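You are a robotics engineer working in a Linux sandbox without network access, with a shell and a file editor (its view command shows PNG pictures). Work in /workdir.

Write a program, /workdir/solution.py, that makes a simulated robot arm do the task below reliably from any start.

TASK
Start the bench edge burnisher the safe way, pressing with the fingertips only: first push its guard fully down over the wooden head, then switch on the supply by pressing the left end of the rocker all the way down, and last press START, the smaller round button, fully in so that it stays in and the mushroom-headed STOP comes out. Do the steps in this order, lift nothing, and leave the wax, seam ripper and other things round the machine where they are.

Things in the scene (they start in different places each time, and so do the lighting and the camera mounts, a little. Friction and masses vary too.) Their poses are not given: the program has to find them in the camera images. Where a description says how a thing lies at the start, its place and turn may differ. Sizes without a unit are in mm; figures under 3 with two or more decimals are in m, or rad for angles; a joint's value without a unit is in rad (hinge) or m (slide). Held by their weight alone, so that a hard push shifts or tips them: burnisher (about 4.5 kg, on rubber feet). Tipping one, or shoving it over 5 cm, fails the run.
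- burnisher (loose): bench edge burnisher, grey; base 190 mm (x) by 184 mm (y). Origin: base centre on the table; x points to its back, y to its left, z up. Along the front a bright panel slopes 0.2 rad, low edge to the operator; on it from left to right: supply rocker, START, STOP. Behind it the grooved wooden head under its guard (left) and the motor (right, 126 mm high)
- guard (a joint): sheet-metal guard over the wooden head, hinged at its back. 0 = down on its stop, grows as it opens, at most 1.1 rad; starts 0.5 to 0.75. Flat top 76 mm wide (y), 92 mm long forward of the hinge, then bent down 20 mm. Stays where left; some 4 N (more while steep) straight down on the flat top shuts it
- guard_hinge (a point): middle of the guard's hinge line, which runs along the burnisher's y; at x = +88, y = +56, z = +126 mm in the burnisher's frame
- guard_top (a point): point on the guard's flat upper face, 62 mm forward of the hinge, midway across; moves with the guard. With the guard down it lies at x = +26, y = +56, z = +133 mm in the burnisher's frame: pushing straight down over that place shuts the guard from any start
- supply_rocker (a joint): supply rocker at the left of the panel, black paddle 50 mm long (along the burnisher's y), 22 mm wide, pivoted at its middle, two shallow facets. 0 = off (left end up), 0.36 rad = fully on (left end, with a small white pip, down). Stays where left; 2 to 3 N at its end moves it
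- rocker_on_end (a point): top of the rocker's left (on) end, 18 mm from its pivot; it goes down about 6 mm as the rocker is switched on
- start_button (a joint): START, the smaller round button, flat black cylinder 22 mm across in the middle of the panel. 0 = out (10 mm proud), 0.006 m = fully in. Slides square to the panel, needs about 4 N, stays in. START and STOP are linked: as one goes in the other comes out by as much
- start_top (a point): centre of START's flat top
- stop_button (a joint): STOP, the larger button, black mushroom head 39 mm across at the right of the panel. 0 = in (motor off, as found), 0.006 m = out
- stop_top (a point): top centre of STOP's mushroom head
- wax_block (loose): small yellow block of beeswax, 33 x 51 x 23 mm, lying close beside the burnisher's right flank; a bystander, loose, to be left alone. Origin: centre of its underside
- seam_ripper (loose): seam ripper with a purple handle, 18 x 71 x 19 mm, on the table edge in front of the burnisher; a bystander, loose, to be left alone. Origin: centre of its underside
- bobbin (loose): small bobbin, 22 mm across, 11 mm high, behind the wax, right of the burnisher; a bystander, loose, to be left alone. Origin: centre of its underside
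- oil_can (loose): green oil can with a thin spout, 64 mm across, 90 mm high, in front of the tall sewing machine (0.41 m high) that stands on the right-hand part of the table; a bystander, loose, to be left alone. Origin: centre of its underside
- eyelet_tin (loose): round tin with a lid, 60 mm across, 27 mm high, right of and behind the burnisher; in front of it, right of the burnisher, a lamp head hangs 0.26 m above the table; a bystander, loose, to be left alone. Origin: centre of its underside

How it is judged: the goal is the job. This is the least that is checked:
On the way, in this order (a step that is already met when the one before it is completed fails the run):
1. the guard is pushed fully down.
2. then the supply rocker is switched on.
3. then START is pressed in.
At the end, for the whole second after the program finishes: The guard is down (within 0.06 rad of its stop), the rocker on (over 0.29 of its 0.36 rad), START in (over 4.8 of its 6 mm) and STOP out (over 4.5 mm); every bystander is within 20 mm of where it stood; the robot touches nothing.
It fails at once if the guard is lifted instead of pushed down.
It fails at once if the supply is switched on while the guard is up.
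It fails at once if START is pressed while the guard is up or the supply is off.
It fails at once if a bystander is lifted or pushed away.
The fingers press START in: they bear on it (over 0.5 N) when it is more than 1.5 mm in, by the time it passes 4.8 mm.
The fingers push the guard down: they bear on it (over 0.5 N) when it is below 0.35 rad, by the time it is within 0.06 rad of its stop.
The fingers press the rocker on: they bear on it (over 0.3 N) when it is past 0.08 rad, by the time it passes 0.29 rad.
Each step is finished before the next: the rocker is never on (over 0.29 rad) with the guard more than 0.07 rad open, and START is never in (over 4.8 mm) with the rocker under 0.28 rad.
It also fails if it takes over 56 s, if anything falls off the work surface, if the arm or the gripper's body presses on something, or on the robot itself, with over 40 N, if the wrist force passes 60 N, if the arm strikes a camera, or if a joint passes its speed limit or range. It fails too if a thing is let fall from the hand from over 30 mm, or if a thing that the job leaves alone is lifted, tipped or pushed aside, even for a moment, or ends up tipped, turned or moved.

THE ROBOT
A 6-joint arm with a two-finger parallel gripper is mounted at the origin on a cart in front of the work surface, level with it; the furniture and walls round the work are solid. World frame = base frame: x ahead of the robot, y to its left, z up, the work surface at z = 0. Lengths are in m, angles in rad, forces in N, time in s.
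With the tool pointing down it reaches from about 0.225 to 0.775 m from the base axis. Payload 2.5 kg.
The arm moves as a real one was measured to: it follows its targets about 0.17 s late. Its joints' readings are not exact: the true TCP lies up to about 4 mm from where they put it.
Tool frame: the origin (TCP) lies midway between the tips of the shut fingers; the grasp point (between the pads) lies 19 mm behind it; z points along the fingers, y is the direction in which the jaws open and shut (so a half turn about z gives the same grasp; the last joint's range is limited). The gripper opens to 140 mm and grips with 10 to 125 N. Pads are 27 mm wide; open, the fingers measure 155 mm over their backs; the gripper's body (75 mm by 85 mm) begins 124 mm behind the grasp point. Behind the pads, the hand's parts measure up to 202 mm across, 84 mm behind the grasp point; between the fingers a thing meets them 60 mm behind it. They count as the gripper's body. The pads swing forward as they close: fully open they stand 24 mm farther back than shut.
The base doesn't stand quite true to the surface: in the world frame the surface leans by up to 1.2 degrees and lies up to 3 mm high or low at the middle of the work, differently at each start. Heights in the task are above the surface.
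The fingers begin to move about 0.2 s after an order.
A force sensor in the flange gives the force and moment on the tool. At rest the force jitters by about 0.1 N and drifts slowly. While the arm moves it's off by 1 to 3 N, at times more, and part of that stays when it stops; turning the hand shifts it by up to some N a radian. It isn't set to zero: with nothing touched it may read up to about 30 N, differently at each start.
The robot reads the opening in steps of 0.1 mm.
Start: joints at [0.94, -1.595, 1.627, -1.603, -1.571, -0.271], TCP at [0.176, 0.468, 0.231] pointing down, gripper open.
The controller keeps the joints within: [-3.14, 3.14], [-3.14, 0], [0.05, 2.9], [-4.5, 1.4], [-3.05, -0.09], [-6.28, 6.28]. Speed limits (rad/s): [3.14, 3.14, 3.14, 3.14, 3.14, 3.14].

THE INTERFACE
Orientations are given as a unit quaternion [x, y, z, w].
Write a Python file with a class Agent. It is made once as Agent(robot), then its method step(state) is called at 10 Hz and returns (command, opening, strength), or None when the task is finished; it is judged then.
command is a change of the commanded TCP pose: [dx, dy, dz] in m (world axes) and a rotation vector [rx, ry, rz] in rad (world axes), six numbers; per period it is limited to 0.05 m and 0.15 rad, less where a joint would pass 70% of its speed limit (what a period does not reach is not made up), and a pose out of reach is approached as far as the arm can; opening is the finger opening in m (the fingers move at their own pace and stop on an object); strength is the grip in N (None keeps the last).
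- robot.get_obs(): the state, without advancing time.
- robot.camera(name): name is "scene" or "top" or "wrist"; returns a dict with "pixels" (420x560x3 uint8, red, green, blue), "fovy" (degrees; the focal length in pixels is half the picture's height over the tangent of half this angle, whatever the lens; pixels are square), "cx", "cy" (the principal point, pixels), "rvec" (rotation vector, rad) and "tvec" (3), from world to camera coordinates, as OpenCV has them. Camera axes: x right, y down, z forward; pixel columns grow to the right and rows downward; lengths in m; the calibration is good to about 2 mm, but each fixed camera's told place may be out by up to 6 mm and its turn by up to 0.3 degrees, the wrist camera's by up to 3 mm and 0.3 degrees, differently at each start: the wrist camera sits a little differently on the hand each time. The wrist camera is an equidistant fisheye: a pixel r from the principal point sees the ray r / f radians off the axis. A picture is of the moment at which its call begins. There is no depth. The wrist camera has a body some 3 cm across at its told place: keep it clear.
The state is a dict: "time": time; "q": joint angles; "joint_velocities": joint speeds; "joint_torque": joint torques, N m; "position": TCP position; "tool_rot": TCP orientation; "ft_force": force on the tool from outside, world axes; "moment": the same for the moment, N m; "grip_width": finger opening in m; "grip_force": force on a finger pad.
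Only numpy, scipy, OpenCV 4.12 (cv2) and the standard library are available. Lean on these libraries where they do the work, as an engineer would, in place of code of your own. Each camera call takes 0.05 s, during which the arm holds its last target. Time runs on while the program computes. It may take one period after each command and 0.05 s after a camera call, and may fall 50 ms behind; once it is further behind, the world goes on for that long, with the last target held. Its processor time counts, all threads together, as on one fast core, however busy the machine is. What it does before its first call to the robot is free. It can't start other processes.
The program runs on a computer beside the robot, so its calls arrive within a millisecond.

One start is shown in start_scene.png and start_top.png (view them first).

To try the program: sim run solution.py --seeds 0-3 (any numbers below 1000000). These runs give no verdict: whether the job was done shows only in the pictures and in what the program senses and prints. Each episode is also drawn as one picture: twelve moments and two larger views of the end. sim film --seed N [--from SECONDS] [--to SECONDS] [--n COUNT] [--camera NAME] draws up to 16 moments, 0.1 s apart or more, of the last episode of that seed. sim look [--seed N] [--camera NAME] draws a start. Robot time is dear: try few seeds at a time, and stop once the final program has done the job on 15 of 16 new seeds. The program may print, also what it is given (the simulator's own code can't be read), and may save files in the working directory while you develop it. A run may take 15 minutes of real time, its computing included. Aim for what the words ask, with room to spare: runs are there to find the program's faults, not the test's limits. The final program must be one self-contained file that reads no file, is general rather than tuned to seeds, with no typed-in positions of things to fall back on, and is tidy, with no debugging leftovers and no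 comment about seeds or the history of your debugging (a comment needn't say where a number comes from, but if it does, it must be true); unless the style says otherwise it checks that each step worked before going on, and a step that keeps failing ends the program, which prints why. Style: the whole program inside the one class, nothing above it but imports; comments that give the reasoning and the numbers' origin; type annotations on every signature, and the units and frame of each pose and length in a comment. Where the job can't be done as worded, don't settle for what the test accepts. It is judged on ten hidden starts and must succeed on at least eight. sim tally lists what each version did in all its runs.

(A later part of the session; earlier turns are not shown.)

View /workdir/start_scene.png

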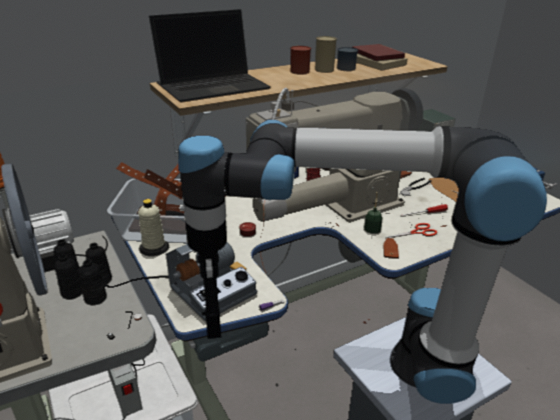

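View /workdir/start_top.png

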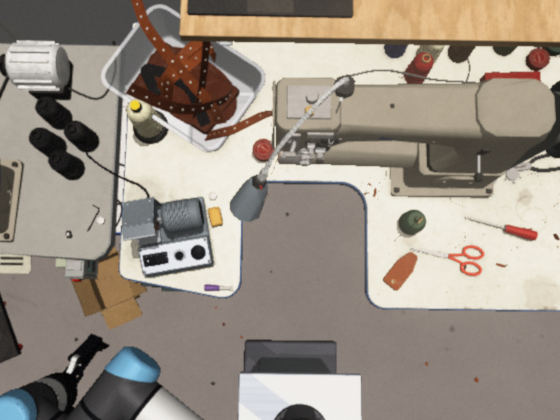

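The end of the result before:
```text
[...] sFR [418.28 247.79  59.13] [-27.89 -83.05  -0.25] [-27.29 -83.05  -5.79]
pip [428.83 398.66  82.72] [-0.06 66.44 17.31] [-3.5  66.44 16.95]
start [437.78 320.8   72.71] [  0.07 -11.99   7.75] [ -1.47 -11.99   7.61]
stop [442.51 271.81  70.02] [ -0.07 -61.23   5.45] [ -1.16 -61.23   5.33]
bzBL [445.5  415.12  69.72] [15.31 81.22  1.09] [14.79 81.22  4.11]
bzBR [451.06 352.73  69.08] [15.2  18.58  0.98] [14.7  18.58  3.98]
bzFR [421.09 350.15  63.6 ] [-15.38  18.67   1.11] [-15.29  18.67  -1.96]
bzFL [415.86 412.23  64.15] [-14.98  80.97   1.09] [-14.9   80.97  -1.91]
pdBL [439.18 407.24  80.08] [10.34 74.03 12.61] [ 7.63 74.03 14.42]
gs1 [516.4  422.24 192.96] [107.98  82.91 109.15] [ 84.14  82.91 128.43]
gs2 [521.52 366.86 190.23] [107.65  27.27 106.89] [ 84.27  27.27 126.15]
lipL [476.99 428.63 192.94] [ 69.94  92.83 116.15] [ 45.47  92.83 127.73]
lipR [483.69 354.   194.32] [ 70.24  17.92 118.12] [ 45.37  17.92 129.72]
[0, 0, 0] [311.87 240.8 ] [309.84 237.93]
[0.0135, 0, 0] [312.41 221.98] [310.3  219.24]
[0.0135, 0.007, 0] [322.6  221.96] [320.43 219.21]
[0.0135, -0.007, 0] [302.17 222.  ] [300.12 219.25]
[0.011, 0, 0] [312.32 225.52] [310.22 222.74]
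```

```bash
cd /workdir; cat > solution.py <<'E'
from typing import Any, Callable, Generator, Optional

import cv2
import numpy as np
from scipy.optimize import least_squares
from scipy.spatial.transform import Rotation


class Agent:
    """Starts the burnisher with the shut fingertips: guard, then rocker, then START.

    The top camera finds the control panel roughly, and the wrist camera fixes its pose
    from its four corner screws. Each part is then pushed until the force sensor feels its
    end stop, and the step is checked before the next one begins.

    Lengths are in m, angles in rad, forces in N, times in s. Frames:
      world    the robot's base frame.
      machine  the burnisher's axes (x to its back, y to its left, z up), with the origin
               moved to the middle of the panel's four screw heads.
      panel    the machine frame tipped by the panel's slope, so z is the panel's normal.

    The job is written as generators that yield one TCP command per control period.
    """

    Motion = Generator[np.ndarray, None, Any]

    # Geometry. "Measured" means triangulated from wrist pictures of the machine.
    PANEL_SLOPE = Rotation.from_euler("y", -0.2)  # panel to machine frame, from the task
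    PANEL_MIDDLE = np.array([-0.058, 0.0, 0.063])  # m, the task's burnisher frame, measured
    GUARD_TOP = np.array([0.026, 0.056, 0.133]) - PANEL_MIDDLE  # m, machine frame, guard down
    # m, panel frame; all measured, except the buttons' diameters, which the task gives.
    PLATE_SIZE = (0.066, 0.176)
    SCREWS = np.array([[x, y, 0.0] for x in (-0.028, 0.028) for y in (-0.083, 0.083)])
    SCREW_DIAMETER = 0.005
    BEZEL_Y, BEZEL_SIZE = 0.050, (0.0305, 0.0625)  # the rocker pivots at the bezel's middle
    PIP = np.array([0.0, 0.0664, 0.0173])  # rocker off
    START, START_DIAMETER = np.array([0.0, -0.012, 0.008]), 0.022  # middle of its outline, out
    STOP, STOP_DIAMETER = np.array([0.0, -0.0612, 0.0055]), 0.039  # middle of its outline, in
    TRAVEL = 0.006  # m, of the rocker's end and of both buttons, from the task

    # Where the TCP ends each press; m, panel frame. On the rocker it aims 20 mm from the
    # pivot, so the 14 mm thick fingertips keep a good lever arm even when 4 mm out.
    ROCKER_PRESSED = np.array([0.0, BEZEL_Y + 0.020, 0.011])
    START_PRESSED = np.array([0.0, START[1], 0.003])

    # TCP place for wrist pictures; m, machine frame. From here neither the fingers nor the
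    # open guard hide the panel.
    LOOKOUT = np.array([-0.066, 0.0, 0.070])
    # TCP height for passing over the guard; m, machine frame. Opened 0.75 rad, the guard
    # stands about 0.135 m above the panel's middle.
    OVER_GUARD = 0.170

    PERIOD = 0.1  # s
    STOP_FORCE = 12.0  # N: above the 4 N a part needs plus the sensor's 3 N error in motion
    BUMP_FORCE = 25.0  # N: nothing should resist this much on the way
    CREEP = 0.003  # m/s: with the arm's lag, under 1 mm is pushed on after a stop is met
    TRIES = 3
    LAST_TRY = 44.0  # s: a try that begins later might not end within the 56 s allowed

    def __init__(self, robot: Any) -> None:
        self.robot = robot
        self.state: dict = {}
        self.target = np.zeros(3)  # commanded TCP position; m, world
        self.target_rot = Rotation.identity()  # commanded tool to world
        self.origin = np.zeros(3)  # machine frame's origin; m, world
        self.heading = Rotation.identity()  # machine to world
        self.heights: dict[str, float] = {}  # controls above their starting places; m
        self.job = self.run()

    def step(self, state: dict) -> Optional[tuple[np.ndarray, float, float]]:
        self.state = state
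        try:
            # The fingers stay shut, gripping firmly (60 N) so that they make one stiff tip.
            return next(self.job), 0.0, 60.0
        except StopIteration:
            print("Done: guard down, supply on, START in and STOP out.")
        except RuntimeError as reason:
            print(f"Stopped: {reason}.")
        return None

    # ------------------------------------------------------------------ the job

    def run(self) -> Motion:
        self.target = np.array(self.state["position"])
        self.target_rot = Rotation.from_quat(self.state["tool_rot"])
        yield from self.insist("finding the panel", self.find_machine)
        yield from self.insist("shutting the guard", self.shut_guard)
        yield from self.insist("switching the supply on", self.switch_on)
        yield from self.insist("pressing START", self.press_start)

    def insist(self, name: str, attempt: Callable[[], Motion]) -> Motion:
        """Repeats a step until it works. A step returns None, or else what went wrong."""
        fault = None
        for _ in range(self.TRIES):
            if self.state["time"] > self.LAST_TRY:
                raise RuntimeError(f"no time is left for {name}")
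            fault = yield from attempt()
            if fault is None:
                return
            print(f"A try at {name} failed: {fault}.")
        raise RuntimeError(f"{name} failed {self.TRIES} times, the last because {fault}")

    def find_machine(self) -> Motion:
        yield np.zeros(6)
        picture = self.robot.camera("top")
        # Search 0.6 m round the spot the camera looks at, through a full turn.
        eye, axes = self.camera_pose(picture)
        sight = axes.apply([0.0, 0.0, 1.0])
        spot = eye + sight * (self.PANEL_MIDDLE[2] - eye[2]) / sight[2]
        if not self.match_panel(picture, spot, 0.6, 0.003, np.radians(np.arange(0, 360, 5))):
            return "the top camera does not show it"
        # Come in above the guard's height, and go down only in front of the machine.
        yield from self.move(self.above(self.LOOKOUT), self.upright())
        yield from self.move(self.in_world(self.LOOKOUT), self.upright())
        return self.inspect()

    def shut_guard(self) -> Motion:
        front, over = self.above(self.LOOKOUT), self.above(self.GUARD_TOP)
        yield from self.move(front, self.upright(), settle=False)
        yield from self.move(over, self.upright())
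        # The camera's height error and the table's lean together can reach about 7 mm.
        miss = yield from self.press(self.in_world(self.GUARD_TOP), 0.008)
        yield from self.move(front, self.upright(), settle=False)
        return self.stop_fault(miss, 0.007)

    def switch_on(self) -> Motion:
        fault = yield from self.press_on_panel(self.ROCKER_PRESSED)
        if fault is None and self.heights["pip"] > -self.TRAVEL / 2:
            return "the rocker's pip has not gone down"
        return fault

    def press_start(self) -> Motion:
        fault = yield from self.press_on_panel(self.START_PRESSED)
        # The buttons move oppositely; their difference cancels most of the camera's error.
        if fault is None and self.heights["stop"] - self.heights["start"] < 1.5 * self.TRAVEL:
            return "START has not stayed in with STOP out"
        return fault

    def press_on_panel(self, end: np.ndarray) -> Motion:
        """Presses square to the panel down to `end` (m, panel frame), then takes a look."""
        # 30 mm above its pressed place the tip is well clear of all three controls.
        hover = self.PANEL_SLOPE.apply(end + [0.0, 0.0, 0.030])
        square = self.heading * self.PANEL_SLOPE * Rotation.from_euler("x", np.pi)
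        yield from self.move(self.in_world(hover), square)
        miss = yield from self.press(self.in_world(self.PANEL_SLOPE.apply(end)), 0.006)
        yield from self.move(self.in_world(self.LOOKOUT), self.upright())
        unseen = self.inspect()
        return self.stop_fault(miss, 0.005) or unseen

    @staticmethod
    def stop_fault(miss: Optional[float], tolerance: float) -> Optional[str]:
        """Judges a stop that was felt `miss` (m) short of where it belongs."""
        if miss is None:
            return "no end stop was felt"
        if abs(miss) > tolerance:
            return f"the fingers were stopped {miss * 1000:+.0f} mm from the end stop"
        return None

    # ------------------------------------------------------------------ motion

    def in_world(self, point: np.ndarray) -> np.ndarray:
        """Machine frame to world; m."""
        return self.origin + self.heading.apply(point)

    def above(self, point: np.ndarray) -> np.ndarray:
        """The place (m, world) over `point` (m, machine frame) that clears the open guard."""
        return self.in_world(np.array([point[0], point[1], self.OVER_GUARD]))

    def upright(self) -> Rotation:
        """Tool to world: pointing down, the tip's thin side along the rocker's length."""
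        return self.heading * Rotation.from_euler("x", np.pi)

    def tool_force(self) -> np.ndarray:
        """Force on the tool; N, tool frame, in which the sensor's offset stays put."""
        return Rotation.from_quat(self.state["tool_rot"]).inv().apply(self.state["ft_force"])

    def shift(self, offset: np.ndarray, turn: Any = (0.0, 0.0, 0.0)) -> Motion:
        """One period's command: `offset` (m) and rotation vector `turn` (rad), world axes."""
        self.target = self.target + offset
        self.target_rot = Rotation.from_rotvec(turn) * self.target_rot
        yield np.concatenate([offset, turn])

    def move(self, place: np.ndarray, rot: Rotation, settle: bool = True) -> Motion:
        """Moves the TCP straight through free space to `place` (m, world) and `rot`."""
        offset, turn = place - self.target, (rot * self.target_rot.inv()).as_rotvec()
        # Means of 0.15 m/s and 0.6 rad/s keep the controller from cutting a command short.
        duration = max(np.linalg.norm(offset) / 0.15, np.linalg.norm(turn) / 0.6, 0.4)
        phases = np.linspace(0.0, np.pi, int(np.ceil(duration / self.PERIOD)) + 1)
        zero = self.tool_force()
        for share in np.diff(-np.cos(phases) / 2):
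            yield from self.shift(share * offset, share * turn)
            if np.linalg.norm(self.tool_force() - zero) > self.BUMP_FORCE:
                for _ in range(4):
                    yield from self.shift(-share * offset, -share * turn)
                raise RuntimeError("the hand bumped into something")
        if settle:
            yield from self.settle()

    def settle(self) -> Motion:
        """Waits up to 2 s for the lagging arm to come to rest at its target."""
        for _ in range(20):
            yield np.zeros(6)
            there = np.linalg.norm(self.state["position"] - self.target) < 0.0005
            if there and np.abs(self.state["joint_velocities"]).max() < 0.005:
                return
        raise RuntimeError("the arm did not reach its target")

    def press(self, end: np.ndarray, doubt: float) -> Motion:
        """Pushes along the fingers onto a stop expected within `doubt` (m) of `end` (m,
        world), and backs out. Returns how far short of `end` the stop was (m), or None."""
        home, axis = self.target, self.target_rot.apply([0.0, 0.0, 1.0])
        zero = self.tool_force()[2]
        miss = None
        while (left := (end - self.target) @ axis) > -doubt - 0.002:
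            behind = (end - self.state["position"]) @ axis
            force = zero - self.tool_force()[2]
            self.trace(left, behind, force)
            # A steep guard resists more than a flat one, so more is allowed early on.
            if force > (self.STOP_FORCE if left < 2 * doubt else self.BUMP_FORCE):
                miss = float(behind)
                break
            # Slow down from 40 mm/s so as to be creeping wherever the stop may be.
            speed = np.clip(3.0 * (left - doubt), self.CREEP, 0.040)
            yield from self.shift(axis * speed * self.PERIOD)
        yield from self.shift(-0.002 * axis)
        yield from self.move(home, self.target_rot, settle=False)
        return miss

    def trace(self, *a: float) -> None:
        pass

    # ------------------------------------------------------------------ vision

    @staticmethod
    def camera_pose(picture: dict) -> tuple[np.ndarray, Rotation]:
        """The camera's place (m, world) and its camera-to-world rotation."""
        axes = Rotation.from_rotvec(picture["rvec"]).inv()
        return -axes.apply(picture["tvec"]), axes

    @staticmethod
    def project(picture: dict, points: np.ndarray) -> np.ndarray:
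        """Pixels (column, row) at which N x 3 points (m, world) appear."""
        seen = Rotation.from_rotvec(picture["rvec"]).apply(points) + picture["tvec"]
        focal = len(picture["pixels"]) / 2 / np.tan(np.radians(picture["fovy"]) / 2)
        lens = np.array([[focal, 0, picture["cx"]], [0, focal, picture["cy"]], [0, 0, 1]])
        if picture.get("fisheye"):
            # Without distortion terms, OpenCV's fisheye model is the equidistant one.
            flat = (seen[:, :2] / seen[:, 2:])[None]
            return cv2.fisheye.distortPoints(flat, lens, np.zeros(4))[0]
        return (seen @ lens.T)[:, :2] / seen[:, 2:]

    def flatten(self, picture: dict, middle: np.ndarray, axes: Rotation, radius: float,
                pitch: float) -> np.ndarray:
        """A square, grey, true-to-scale view of the xy plane of `axes` through `middle` (m,
        world), reaching `radius` (m) each way at `pitch` m a pixel; rows x, columns y."""
        half = round(radius / pitch)
        x, y = np.mgrid[-half:half + 1, -half:half + 1] * pitch
        points = middle + axes.apply(np.c_[x.ravel(), y.ravel(), np.zeros(x.size)])
        pixels = self.project(picture, points).reshape(*x.shape, 2).astype(np.float32)
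        grey = cv2.cvtColor(picture["pixels"], cv2.COLOR_RGB2GRAY).astype(np.float32)
        return cv2.remap(grey, pixels, None, cv2.INTER_LINEAR, borderMode=cv2.BORDER_REFLECT)

    def panel_pattern(self, pitch: float) -> np.ndarray:
        """The bright plate with its three black controls, at `pitch` m a pixel."""
        rows, columns = (int(size / 2 / pitch) for size in self.PLATE_SIZE)
        x, y = np.mgrid[-rows:rows + 1, -columns:columns + 1] * pitch
        dark = (abs(x) < self.BEZEL_SIZE[0] / 2) & (abs(y - self.BEZEL_Y) < self.BEZEL_SIZE[1] / 2)
        dark |= np.hypot(x, y - self.START[1]) < self.START_DIAMETER / 2
        dark |= np.hypot(x, y - self.STOP[1]) < self.STOP_DIAMETER / 2
        return cv2.GaussianBlur((~dark).astype(np.float32), (0, 0), 0.7)

    def match_panel(self, picture: dict, middle: np.ndarray, radius: float, pitch: float,
                    yaws: np.ndarray) -> bool:
        """Sets the machine frame to the panel's best match within `radius` (m) of `middle`
        (m, world) among the `yaws` (rad, world). False if nothing matches well."""
        # The logarithm makes a shadow's edge weak beside the edges of the black controls.
        view = np.log(self.flatten(picture, middle, Rotation.identity(), radius, pitch) + 20)
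        pattern = self.panel_pattern(pitch)
        half = len(view) // 2
        matches = []
        for yaw in yaws:
            spin = cv2.getRotationMatrix2D((half, half), -np.degrees(yaw), 1.0)
            turned = cv2.warpAffine(view, spin, view.shape, borderMode=cv2.BORDER_REFLECT)
            scores = cv2.matchTemplate(turned, pattern, cv2.TM_CCOEFF_NORMED)
            # Beyond the inscribed circle the turned view holds only mirrored copies.
            centre = (scores.shape[1] // 2, scores.shape[0] // 2)
            inside = cv2.circle(np.zeros(scores.shape, np.uint8), centre, min(centre), 1, -1)
            _, score, _, (column, row) = cv2.minMaxLoc(scores, inside)
            matches.append((score, yaw, row - centre[1], column - centre[0]))
        score, yaw, row, column = max(matches)
        self.score = score
        if score < 0.65:
            return False
        self.heading = Rotation.from_euler("z", yaw)
        self.origin = middle + self.heading.apply([row * pitch, column * pitch, 0.0])
        return True

    def find_spot(self, picture: dict, point: np.ndarray, diameter: float, reach: float,
                  bright: bool = False) -> Optional[np.ndarray]:
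        """Finds a round spot, `diameter` (m) across, within `reach` (m) of `point` (m, panel
        frame). Returns where it appears in that point's plane (m, panel frame), or None."""
        pitch, rim = diameter / 40, 0.25 * diameter
        radius = reach + diameter / 2 + rim
        view = np.log(20 + self.flatten(picture, self.in_world(self.PANEL_SLOPE.apply(point)),
                                        self.heading * self.PANEL_SLOPE, radius, pitch))
        half = round((diameter / 2 + rim) / pitch)
        disc = np.hypot(*np.mgrid[-half:half + 1, -half:half + 1]) * pitch < diameter / 2
        pattern = cv2.GaussianBlur((disc == bright).astype(np.float32), (0, 0), 0.0005 / pitch)
        scores = cv2.matchTemplate(view, pattern, cv2.TM_CCOEFF_NORMED)
        _, score, _, (column, row) = cv2.minMaxLoc(scores)
        self.scores.append(round(score, 2))
        if score < 0.5:
            return None
        return point + pitch * np.array([row - len(scores) // 2, column - len(scores) // 2, 0])

    def fit_screws(self, picture: dict, reach: float) -> bool:
        """Refines the machine frame from the screws, sought within `reach` (m) of where it
        puts them. False unless at least three are found and agree with the panel's shape."""
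        spots = [self.find_spot(picture, s, self.SCREW_DIAMETER, reach) for s in self.SCREWS]
        found = [i for i, spot in enumerate(spots) if spot is not None]
        if len(found) < 3:
            return False
        seen = self.PANEL_SLOPE.apply([spots[i] for i in found])
        pixels = self.project(picture, self.in_world(seen))
        model = self.PANEL_SLOPE.apply(self.SCREWS[found])

        def errors(change: np.ndarray) -> np.ndarray:
            """Pixel errors after a shift (m, world) and a turn (rad, machine frame)."""
            turned = (self.heading * Rotation.from_rotvec(change[3:])).apply(model)
            return (self.project(picture, self.origin + change[:3] + turned) - pixels).ravel()

        # Four points on a small plate hardly show the table's lean, so it is left out.
        fit = least_squares(lambda c: errors(np.r_[c[:3], 0.0, 0.0, c[3]]), np.zeros(4))
        self.resid = np.abs(fit.fun).max()
        if np.abs(fit.fun).max() > 2.0:
            return False
        self.origin = self.origin + fit.x[:3]
        self.heading = self.heading * Rotation.from_euler("z", fit.x[3])
        return True

    def inspect(self) -> Optional[str]:
        """From the lookout, updates the machine frame and the heights of the controls.
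        Returns None, or else what could not be seen."""
        self.scores = []
        picture = dict(self.robot.camera("wrist"), fisheye=True)
        yaws = self.heading.as_euler("zyx")[0] + np.radians(np.arange(-8, 9))
        if not self.match_panel(picture, self.origin, 0.125, 0.001, yaws):
            return "the wrist camera does not show the panel"
        if not (self.fit_screws(picture, 0.006) and self.fit_screws(picture, 0.002)):
            return "the panel's screws were not found"
        eye = (self.heading * self.PANEL_SLOPE).inv().apply(
            self.camera_pose(picture)[0] - self.origin)  # m, panel frame
        for name, point, diameter in (("pip", self.PIP, 0.004),
                                      ("start", self.START, self.START_DIAMETER),
                                      ("stop", self.STOP, self.STOP_DIAMETER)):
            spot = self.find_spot(picture, point, diameter, 0.005, bright=name == "pip")
            if spot is None:
                return f"the {name} control was not found"
            # No control moves along the panel's x, and the camera looks down aslant in x,
            # so the height is that at which its line of sight crosses x = 0.
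            self.heights[name] = float((eye[2] - spot[2]) * spot[0] / (spot[0] - eye[0]))
        return None
E
cat > dbg_tail.py <<'E'

import pickle as _p, os as _o
_A=Agent
class Agent(_A):
    def __init__(s,r):
        super().__init__(r); s.log=[]; s.pics=[]; s.k=len(_o.listdir('/workdir/d')); s.ev=[]
        class R:
            def camera(_,n):
                c=r.camera(n); s.pics.append(c); return c
        s.robot=R()
    def step(s,st):
        c=super().step(st)
        s.log.append((st['time'],st['position'],st['tool_rot'],st['ft_force'],s.target.copy()))
        if c is None: _p.dump((s.log,s.pics,s.ev),open(f'/workdir/d/r{s.k}.pk','wb')); print('log',s.k,'t',st['time'])
        return c
    def match_panel(s,*a):
        r=super().match_panel(*a); print('match',r,round(getattr(s,'score',0),2),s.origin.round(4),s.heading.as_rotvec().round(3)[2]); return r
    def inspect(s):
        r=super().inspect(); print('insp t',s.state['time'],r,s.origin.round(4),s.heading.as_rotvec().round(3)[2],getattr(s,'scores',0),round(getattr(s,'resid',0),2),{k:round(v*1e3,1) for k,v in s.heights.items()}); return r
    def press(s,end,*a):
        t=s.state['time']; ax=s.target_rot.apply([0,0,1.]); m=yield from super().press(end,*a); s.ev.append((t,s.state['time'],end,ax)); print('press miss',None if m is None else round(m*1e3,1),t,s.state['time']); return m
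E
cat > off.py <<'E'
import pickle,numpy as np,time
from solution import Agent
from scipy.spatial.transform import Rotation
class R:
    def camera(s,n): return s.c
r=R();a=Agent(r)
for k in (1,0):
    r.c=pickle.load(open(f'd/s{k}.pk','rb'))['top']; t=time.process_time()
    print(a.match_panel(r.c,np.array([.58,.08,.063]),.6,.003,np.radians(np.arange(0,360,5))),a.score,a.origin,a.heading.as_rotvec(),time.process_time()-t)
o=pickle.load(open('d/e0.pk','rb'))
for v in (0,1,3):
    r.c=o[v];t=time.process_time();print(a.inspect(),a.score,a.origin,a.heading.as_rotvec(),a.scores,a.resid,a.heights,time.process_time()-t)
E
python3 off.py
```

```text
True 0.9411224722862244 [0.47023163 0.2870046  0.063     ] [0.         0.         0.43633231] 0.8898750449999997
True 0.9238199591636658 [0.44641327 0.33332111 0.063     ] [0.         0.         0.08726646] 0.9927022810000001
None 0.9416192173957825 [0.43562578 0.33274812 0.06601703] [0.         0.         0.08784668] [0.94, 0.96, 0.95, 0.97, 0.93, 0.96, 0.95, 0.97, 0.93, 0.98, 0.97] 0.20491352025092624 {'pip': -0.001863210409354928, 'start': -0.002627318619087529, 'stop': -0.0} 0.3618952479999997
None 0.8978157639503479 [0.436127   0.33259866 0.06753951] [0.         0.         0.09003977] [0.98, 0.97, 0.96, 0.96, 0.97, 0.97, 0.96, 0.96, 0.94, 0.98, 0.91] 0.3248320320493576 {'pip': -0.0005693792880271307, 'start': -0.003262852021009165, 'stop': -0.0} 0.24419656199999995
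None 0.9285764098167419 [0.43606731 0.33255118 0.06767951] [0.         0.         0.08993208] [0.93, 0.98, 0.96, 0.98, 0.93, 0.98, 0.96, 0.98, 0.95, 0.98, 0.93] 0.3366631403602014 {'pip': -0.0014355044319384804, 'start': -0.002041056758456703, 'stop': -0.0} 0.24350422699999985
```

```bash
cd /workdir; python3 - <<'E'
s=open('solution.py').read()
s=s.replace('''        _, score, _, (column, row) = cv2.minMaxLoc(scores)
        self.scores''','''        # Enlarging the scores places their peak between pixels.
        scores = cv2.resize(scores, None, fx=5, fy=5, interpolation=cv2.INTER_LANCZOS4)
        _, score, _, (column, row) = cv2.minMaxLoc(scores)
        self.scores''')
s=s.replace("return point + pitch * np.array([row","return point + pitch / 5 * np.array([row")
s=s.replace('''            self.trace(left, behind, force)
''','').replace('''    def trace(self, *a: float) -> None:
        pass

''','')
open('solution.py','w').write(s)
E
python3 off.py; cat solution.py dbg_tail.py > dbg.py; sim run dbg.py --seeds 0
```

```text
True 0.9411224722862244 [0.47023163 0.2870046  0.063     ] [0.         0.         0.43633231] 2.4985167409999995
True 0.9238199591636658 [0.44641327 0.33332111 0.063     ] [0.         0.         0.08726646] 1.171897602
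None 0.9416192173957825 [0.43560013 0.33276174 0.06608595] [0.         0.         0.08759558] [0.94, 0.96, 0.95, 0.97, 0.93, 0.96, 0.95, 0.97, 0.93, 0.98, 0.97] 0.2164387272995043 {'pip': -0.0017693793424551326, 'start': -0.0026269579118037337, 'stop': -0.0} 0.2566058440000001
None 0.8977819681167603 [0.43611528 0.33260218 0.06742616] [0.         0.         0.09024123] [0.98, 0.97, 0.96, 0.96, 0.98, 0.97, 0.96, 0.96, 0.94, 0.98, 0.92] 0.28391415930764197 {'pip': -0.00056938079950534, 'start': -0.0026044865277098394, 'stop': 0.0011493972991698746} 0.20380806100000015
None 0.9284412264823914 [0.43604648 0.33253379 0.06749516] [0.         0.         0.08974329] [0.94, 0.98, 0.96, 0.98, 0.94, 0.98, 0.96, 0.98, 0.95, 0.98, 0.94] 0.3363160735842996 {'pip': -0.0015075596259197391, 'start': -0.002865070780326611, 'stop': -0.0} 0.23872884199999955
seed 0: ran (29.35 s, 0.55 s of it while the program computed)
  peaks (forces smoothed over 0.04 s; joint_speed as a share of its limit): {'wrist_N': 18.15, 'joint_speed': 0.3}
  printed:
    match True 0.93 [0.4457 0.3333 0.063 ] 0.087
    match True 0.91 [0.4359 0.3305 0.063 ] 0.087
    insp t 4.2 None [0.4362 0.3323 0.0672] 0.09 [0.94, 0.97, 0.97, 0.96, 0.94, 0.97, 0.96, 0.96, 0.97, 0.98, 0.94] 0.22 {'pip': -1.3, 'start': -3.2, 'stop': -0.0}
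    press miss 2.9 6.45 12.45
    press miss -3.0 15.15 20.45
    match True 0.93 [0.4362 0.3313 0.0672] 0.09
    insp t 21.65 None [0.4363 0.3324 0.0671] 0.088 [0.97, 0.97, 0.96, 0.82, 0.97, 0.97, 0.96, 0.82, 0.97, 0.98, 0.97] 0.58 {'pip': -7.3, 'start': -2.3, 'stop': 0.8}
    press miss -0.1 22.7 26.9
    match True 0.9 [0.4354 0.3303 0.0671] 0.071
    insp t 28.0 None [0.4363 0.3324 0.0671] 0.088 [0.96, 0.97, 0.97, 0.81, 0.96, 0.97, 0.97, 0.81, 0.96, 0.97, 0.98] 0.53 {'pip': -7.2, 'start': -5.6, 'stop': 6.4}
    Done: guard down, supply on, START in and STOP out.
    log 3 t 28.0
seed 0 drawn, picture: /workdir/pics/film_4_0.png
1 run
```

```bash
cd /workdir; cat > tr.py <<'E'
import pickle,sys,numpy as np,cv2
log,pics,ev=pickle.load(open(f'd/r{sys.argv[1]}.pk','rb'))
for t0,t1,end,ax in ev:
    L=[l for l in log if t0<=l[0]<=t1]; f0=L[0][3]
    print('---'); print(' | '.join(f"{(end-l[1])@ax*1e3:.1f}:{-(l[3]-f0)@ax:.1f}/{np.linalg.norm(np.cross(l[3]-f0,ax)):.0f}" for l in L))
z=lambda a:cv2.resize((255*(a['pixels'][0:230,160:450,::-1]/255.)**.6).astype(np.uint8),None,fx=2.2,fy=2.2,interpolation=cv2.INTER_CUBIC)
cv2.imwrite('m.png',np.hstack([z(p) for p in pics[1:]]))
E
python3 tr.py 3; sim film --seed 0 --from 6 --to 27 --n 16 --camera wrist
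```

View /workdir/m.png

View /workdir/pics/film_4_0.png

```text
---
100.0:0.0/0 | 99.7:0.4/0 | 97.5:0.2/0 | 94.0:0.9/0 | 90.2:0.6/1 | 86.3:1.2/0 | 82.3:0.8/1 | 78.3:1.1/0 | 74.3:-0.5/0 | 70.3:0.9/1 | 66.3:0.3/1 | 62.3:0.7/1 | 58.6:14.1/11 | 55.0:9.4/8 | 50.8:7.1/5 | 46.6:3.0/0 | 42.6:2.7/1 | 38.5:3.2/1 | 34.5:3.7/1 | 30.5:4.0/2 | 26.5:3.8/1 | 22.5:2.8/1 | 18.8:2.5/1 | 15.8:2.5/1 | 13.6:2.4/1 | 11.9:2.7/2 | 10.8:2.4/2 | 10.0:2.6/2 | 9.4:3.0/2 | 9.0:2.8/1 | 8.7:2.6/1 | 8.4:2.7/1 | 8.1:2.9/2 | 7.8:2.6/2 | 7.5:3.1/1 | 7.2:3.2/1 | 6.9:2.7/2 | 6.6:2.9/1 | 6.3:3.2/2 | 6.0:2.8/1 | 5.7:2.6/1 | 5.4:2.9/1 | 5.1:3.2/1 | 4.8:3.0/2 | 4.5:3.0/2 | 4.2:2.8/1 | 3.9:2.7/1 | 3.6:2.2/2 | 3.3:2.6/2 | 3.1:5.1/3 | 3.0:7.6/4 | 2.9:10.4/5 | 2.9:13.1/6 | 2.9:11.5/6 | 3.4:-0.2/0 | 6.9:-1.7/1 | 16.3:-2.1/0 | 31.8:-1.2/1 | 50.9:-0.2/1 | 70.2:0.2/1 | 85.7:1.3/1
---
30.0:0.0/0 | 29.7:0.6/1 | 27.5:-0.2/1 | 24.1:0.0/1 | 20.2:-0.6/1 | 16.6:-0.8/2 | 13.6:-0.6/1 | 11.4:0.1/1 | 9.8:-0.2/1 | 8.7:-0.1/1 | 7.9:-0.3/1 | 7.3:-0.0/1 | 6.9:0.4/1 | 6.6:-0.1/1 | 6.3:0.1/1 | 6.0:0.0/1 | 5.7:1.1/1 | 5.5:1.8/1 | 5.2:1.9/1 | 5.0:2.5/2 | 4.7:2.9/2 | 4.5:3.3/3 | 4.2:2.7/2 | 3.9:3.4/3 | 3.6:2.3/2 | 3.3:2.0/3 | 3.0:2.5/3 | 2.7:2.0/3 | 2.4:2.2/3 | 2.1:2.6/3 | 1.8:2.5/3 | 1.5:2.4/2 | 1.2:1.9/2 | 0.9:2.4/2 | 0.5:2.5/2 | 0.2:1.8/2 | -0.1:1.9/2 | -0.4:2.1/2 | -0.7:1.5/2 | -1.0:1.8/2 | -1.3:1.7/2 | -1.6:2.5/2 | -1.8:2.9/2 | -2.1:3.6/2 | -2.4:3.4/3 | -2.6:4.2/4 | -2.8:8.3/3 | -2.9:12.0/4 | -3.0:16.0/4 | -3.0:14.6/4 | -2.3:-0.2/1 | 0.8:-1.8/1 | 8.7:-1.3/0 | 18.6:-0.8/1
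---
30.0:0.0/0 | 29.7:0.4/0 | 27.5:0.8/0 | 24.1:1.3/1 | 20.2:0.8/0 | 16.6:0.7/1 | 13.6:0.7/0 | 11.4:0.6/0 | 9.8:0.5/0 | 8.7:0.4/1 | 7.9:1.3/1 | 7.3:0.6/1 | 6.9:0.4/0 | 6.6:0.2/1 | 6.3:0.0/1 | 6.0:3.2/1 | 5.8:3.1/1 | 5.5:3.3/1 | 5.2:3.4/2 | 4.9:3.6/1 | 4.6:3.3/1 | 4.3:3.8/1 | 4.0:3.7/1 | 3.7:3.6/1 | 3.4:3.6/2 | 3.1:3.5/1 | 2.8:3.5/1 | 2.5:3.4/1 | 2.2:3.5/1 | 1.9:3.7/1 | 1.6:4.3/1 | 1.3:4.0/1 | 1.0:4.1/1 | 0.7:4.2/1 | 0.4:4.8/1 | 0.1:4.6/2 | -0.0:10.5/4 | -0.1:16.6/7 | -0.1:14.7/6 | 0.6:0.4/1 | 3.8:-0.9/0 | 10.9:-0.3/1 | 19.8:0.1/1
picture: /workdir/pics/part_0_0.png
```

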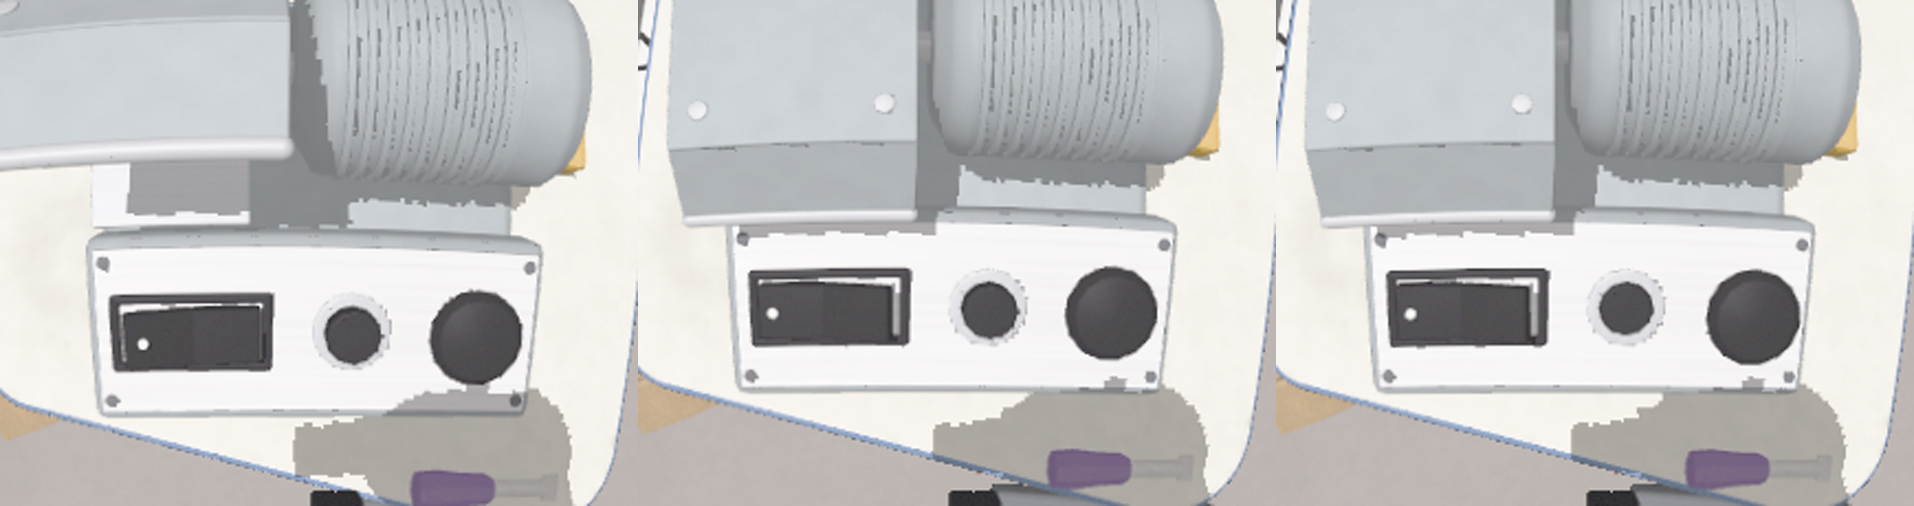

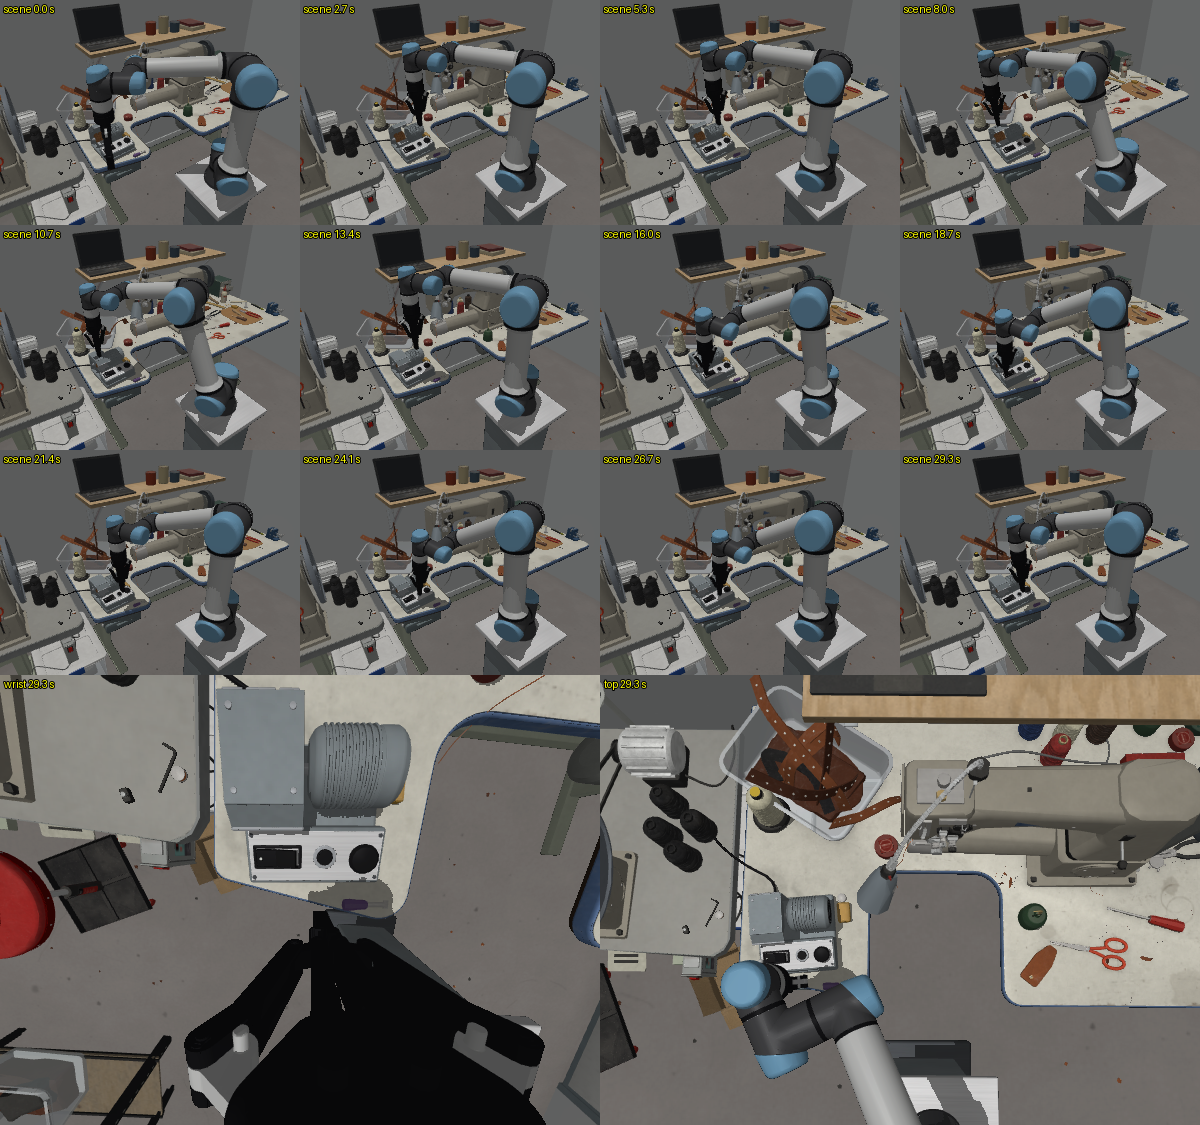

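```bash
cd /workdir; python3 - <<'E'
import pickle,numpy as np
from solution import Agent
from scipy.optimize import least_squares
from scipy.spatial.transform import Rotation as Ro
log,pics,ev=pickle.load(open('d/r3.pk','rb'))
a=Agent(None);a.origin=np.array([.4363,.3324,.0671]);a.heading=Ro.from_euler('z',.088)
p=dict(pics[2],fisheye=True)
for n,u,z in (('bendL',(668,149),.075),('bendR',(917,141),.075),('lipL',(684,226),.05),('lipR',(917,220),.05)):
    px=np.array([(u[0]-638)/2.2+160,u[1]/2.2])
    print(n,least_squares(lambda x:(a.project(p,a.in_world(np.array([[*x,z]])))-px)[0],[.05,.05]).x)
s=open('solution.py').read()
old=s[s.index("    def shut_guard"):s.index("    def switch_on")]
new='''    def shut_guard(self) -> Motion:
        # Coming straight down, the flat tip can land on the steep guard's bend, where
        # friction nearly locks it. So it starts nearer the hinge, lands on the flat top,
        # and goes down and forward as the guard does; only the last 14 mm are vertical.
        front = self.above(self.LOOKOUT)
        behind = self.above(self.GUARD_TOP + [0.040, 0.0, 0.0])
        near = self.in_world(self.GUARD_TOP + [0.0, 0.0, 0.014])
        yield from self.move(front, self.upright(), settle=False)
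        yield from self.move(behind, self.upright())
        yield from self.move(near, self.upright(), speed=0.03, settle=False)
        miss = yield from self.press(self.in_world(self.GUARD_TOP))
        yield from self.move(self.above(self.GUARD_TOP), self.upright(), settle=False)
        yield from self.move(front, self.upright(), settle=False)
        return self.stop_fault(miss)

'''
s=s.replace(old,new)
s=s.replace("self.PANEL_SLOPE.apply(end)), 0.006)","self.PANEL_SLOPE.apply(end)))").replace("self.stop_fault(miss, 0.005)","self.stop_fault(miss)")
s=s.replace('''    @staticmethod
    def stop_fault(miss: Optional[float], tolerance: float)''','''    def stop_fault(self, miss: Optional[float])''').replace("abs(miss) > tolerance","abs(miss) > self.DOUBT")
s=s.replace('''    def move(self, place: np.ndarray, rot: Rotation, settle: bool = True) -> Motion:
        """Moves the TCP straight through free space to `place` (m, world) and `rot`."""''','''    def move(self, place: np.ndarray, rot: Rotation, speed: float = 0.15,
             settle: bool = True) -> Motion:
        """Moves the TCP in a line to `place` (m, world) and `rot` (tool to world), at a mean
        `speed` (m/s). Backs off and gives up if something resists hard."""''')
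s=s.replace("np.linalg.norm(offset) / 0.15,","np.linalg.norm(offset) / speed,").replace("# Means of 0.15 m/s and 0.6 rad/s keep the controller from cutting a command short.","# At these speeds no joint nears its limit, so no command is cut short.")
old=s[s.index("    def press(self"):s.index("    # ------------------------------------------------------------------ vision")]
new='''    def press(self, end: np.ndarray) -> Motion:
        """Pushes along the fingers onto a stop expected at `end` (m, world), and backs out.
        Returns how far short of `end` the stop was felt (m), or None if it was not."""
        home, axis = self.target, self.target_rot.apply([0.0, 0.0, 1.0])
        zero = self.tool_force()[2]
        miss = None
        while (left := (end - self.target) @ axis) > -self.DOUBT - 0.002:
            if zero - self.tool_force()[2] > self.STOP_FORCE:
                miss = float((end - self.state["position"]) @ axis)
                break
            # Slow down from 40 mm/s so as to be creeping wherever the stop may be.
            speed = np.clip(3.0 * (left - self.DOUBT), self.CREEP, 0.040)
            yield from self.shift(axis * speed * self.PERIOD)
        yield from self.shift(-0.002 * axis)  # takes the load off at once
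        yield from self.move(home, self.target_rot, settle=False)
        return miss

'''
s=s.replace(old,new)
s=s.replace('''    TRIES = 3
''','''    # m: how far a stop may lie from its expected height (camera mount, joints, table's lean)
    DOUBT = 0.008
    TRIES = 3
''')
s=s.replace("0.0664, 0.0173]","0.0664, 0.0162]").replace("-0.012, 0.008]","-0.012, 0.0053]")
s=s.replace('''        # The buttons move oppositely; their difference cancels most of the camera's error.
        if fault is None and self.heights["stop"] - self.heights["start"] < 1.5 * self.TRAVEL:''','''        # STOP rises by the travel, and the middle of START's outline sinks by half of it.
        # Their difference, 9 mm when all is well, cancels most of the camera's error.
        if fault is None and self.heights["stop"] - self.heights["start"] < self.TRAVEL:''')
s=s.replace("[-0.058, 0.0, 0.063]","[-0.058, 0.0, 0.060]").replace("OVER_GUARD = 0.170","OVER_GUARD = 0.170")
open('solution.py','w').write(s)
E
cat solution.py dbg_tail.py > dbg.py; sim run dbg.py --seeds 1-4
```

```text
bendL [0.05127467 0.0910912 ]
bendR [0.05083889 0.0164741 ]
lipL [0.02932781 0.09328644]
lipR [0.02932659 0.01596617]
seed 1: ran (33.65 s, 0.35 s of it while the program computed)
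  peaks (forces smoothed over 0.04 s; joint_speed as a share of its limit): {'wrist_N': 19.13, 'joint_speed': 0.31}
  printed:
    match True 0.93 [0.4722 0.2861 0.06  ] 0.436
    match True 0.94 [0.4708 0.2821 0.06  ] 0.436
    insp t 4.2 None [0.4704 0.2833 0.0626] 0.437 [0.96, 0.96, 0.96, 0.94, 0.96, 0.96, 0.96, 0.94, 0.98, 0.97, 0.97] 0.36 {'pip': -1.2, 'start': -0.0, 'stop': 0.8}
    press miss -1.7 9.85 14.95
    press miss -3.3 18.25 24.15
    match True 0.91 [0.4699 0.282  0.0626] 0.42
    insp t 25.35 None [0.4706 0.2835 0.0626] 0.435 [0.97, 0.95, 0.95, 0.8, 0.97, 0.95, 0.95, 0.8, 0.99, 0.97, 0.97] 0.58 {'pip': -6.6, 'start': 0.5, 'stop': 0.8}
    press miss 0.1 26.5 31.2
    match True 0.9 [0.47   0.2822 0.0626] 0.418
    insp t 32.3 None [0.4705 0.2836 0.0626] 0.435 [0.97, 0.96, 0.96, 0.79, 0.97, 0.96, 0.96, 0.79, 0.98, 0.98, 0.95] 0.56 {'pip': -6.7, 'start': -2.8, 'stop': 5.6}
    Done: guard down, supply on, START in and STOP out.
    log 4 t 32.3
seed 2: ran (31.69 s, 0.39 s of it while the program computed)
  peaks (forces smoothed over 0.04 s; joint_speed as a share of its limit): {'wrist_N': 18.49, 'joint_speed': 0.29}
  printed:
    match True 0.92 [0.4487 0.3501 0.06  ] 0.0
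    match True 0.93 [0.4378 0.3449 0.06  ] 0.017
    insp t 4.2417 None [0.4391 0.347  0.0632] 0.026 [0.9, 0.97, 0.89, 0.97, 0.9, 0.97, 0.89, 0.97, 0.94, 0.97, 0.96] 0.23 {'pip': 0.1, 'start': -0.4, 'stop': 0.7}
    press miss 1.6 9.8917 13.8917
    press miss -1.5 17.1917 22.5917
    match True 0.92 [0.4381 0.346  0.0632] 0.008
    insp t 23.7917 None [0.4392 0.347  0.0629] 0.025 [0.89, 0.98, 0.9, 0.97, 0.89, 0.98, 0.9, 0.97, 0.97, 0.97, 0.95] 0.22 {'pip': -6.8, 'start': -0.0, 'stop': 1.6}
    press miss 1.2 24.8417 29.2417
    match True 0.9 [0.4382 0.345  0.0629] 0.007
    insp t 30.3417 None [0.4391 0.3471 0.0629] 0.025 [0.92, 0.98, 0.9, 0.97, 0.92, 0.98, 0.9, 0.97, 0.96, 0.98, 0.95] 0.19 {'pip': -6.7, 'start': -3.3, 'stop': 7.2}
    Done: guard down, supply on, START in and STOP out.
    log 4 t 30.3417
seed 3: ran (32.99 s, 0.39 s of it while the program computed)
  peaks (forces smoothed over 0.04 s; joint_speed as a share of its limit): {'wrist_N': 19.48, 'joint_speed': 0.31}
  printed:
    match True 0.93 [0.4535 0.3034 0.06  ] 0.349
    match True 0.83 [0.4511 0.31   0.06  ] 0.349
    insp t 3.9917 None [0.4519 0.3109 0.0591] 0.369 [0.97, 0.96, 0.97, 0.97, 0.97, 0.96, 0.97, 0.97, 0.96, 0.84, 0.89] 0.23 {'pip': 1.8, 'start': 2.8, 'stop': 1.7}
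    press miss 0.3 9.6417 14.0417
    press miss -3.9 17.3417 23.4417
    match True 0.83 [0.4513 0.3096 0.0591] 0.351
    insp t 24.6417 None [0.4517 0.3109 0.0589] 0.37 [0.97, 0.98, 0.97, 0.89, 0.97, 0.98, 0.97, 0.89, 0.97, 0.86, 0.91] 0.34 {'pip': -6.2, 'start': 2.3, 'stop': 1.6}
    press miss -0.0 25.7417 30.5417
    match True 0.81 [0.4511 0.3096 0.0589] 0.353
    insp t 31.6417 None [0.4517 0.3109 0.059 ] 0.37 [0.98, 0.98, 0.97, 0.86, 0.98, 0.98, 0.97, 0.86, 0.96, 0.84, 0.91] 0.26 {'pip': -6.6, 'start': 0.5, 'stop': 7.2}
    Done: guard down, supply on, START in and STOP out.
    log 4 t 31.6417
seed 4: ran (31.04 s, 0.34 s of it while the program computed)
  peaks (forces smoothed over 0.04 s; joint_speed as a share of its limit): {'wrist_N': 17.82, 'joint_speed': 0.3}
  printed:
    match True 0.93 [0.4763 0.3231 0.06  ] 0.087
    match True 0.94 [0.4792 0.3243 0.06  ] 0.087
    insp t 3.9167 None [0.4794 0.3251 0.0623] 0.1 [0.95, 0.98, 0.97, 0.98, 0.95, 0.98, 0.97, 0.98, 0.97, 0.97, 0.98] 0.18 {'pip': -1.1, 'start': -0.0, 'stop': 0.9}
    press miss 0.5 9.6667 14.0667
    press miss -1.0 17.3667 22.5667
    match True 0.93 [0.4785 0.3241 0.0623] 0.082
    insp t 23.7667 None [0.4795 0.3252 0.0619] 0.099 [0.97, 0.98, 0.98, 0.95, 0.97, 0.98, 0.98, 0.95, 0.98, 0.97, 0.98] 0.23 {'pip': -7.1, 'start': 0.5, 'stop': 0.8}
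    press miss 3.2 24.8917 28.5917
    match True 0.91 [0.4786 0.3241 0.0619] 0.082
    insp t 29.6917 None [0.4795 0.3252 0.0621] 0.099 [0.95, 0.98, 0.97, 0.95, 0.95, 0.98, 0.97, 0.95, 0.98, 0.97, 0.98] 0.23 {'pip': -6.9, 'start': -2.8, 'stop': 6.4}
    Done: guard down, supply on, START in and STOP out.
    log 4 t 29.6917
seed 1 drawn, picture: /workdir/pics/film_8_1.png
seed 2 drawn, picture: /workdir/pics/film_8_2.png
seed 3 drawn, picture: /workdir/pics/film_8_3.png
seed 4 drawn, picture: /workdir/pics/film_8_4.png
4 run
```

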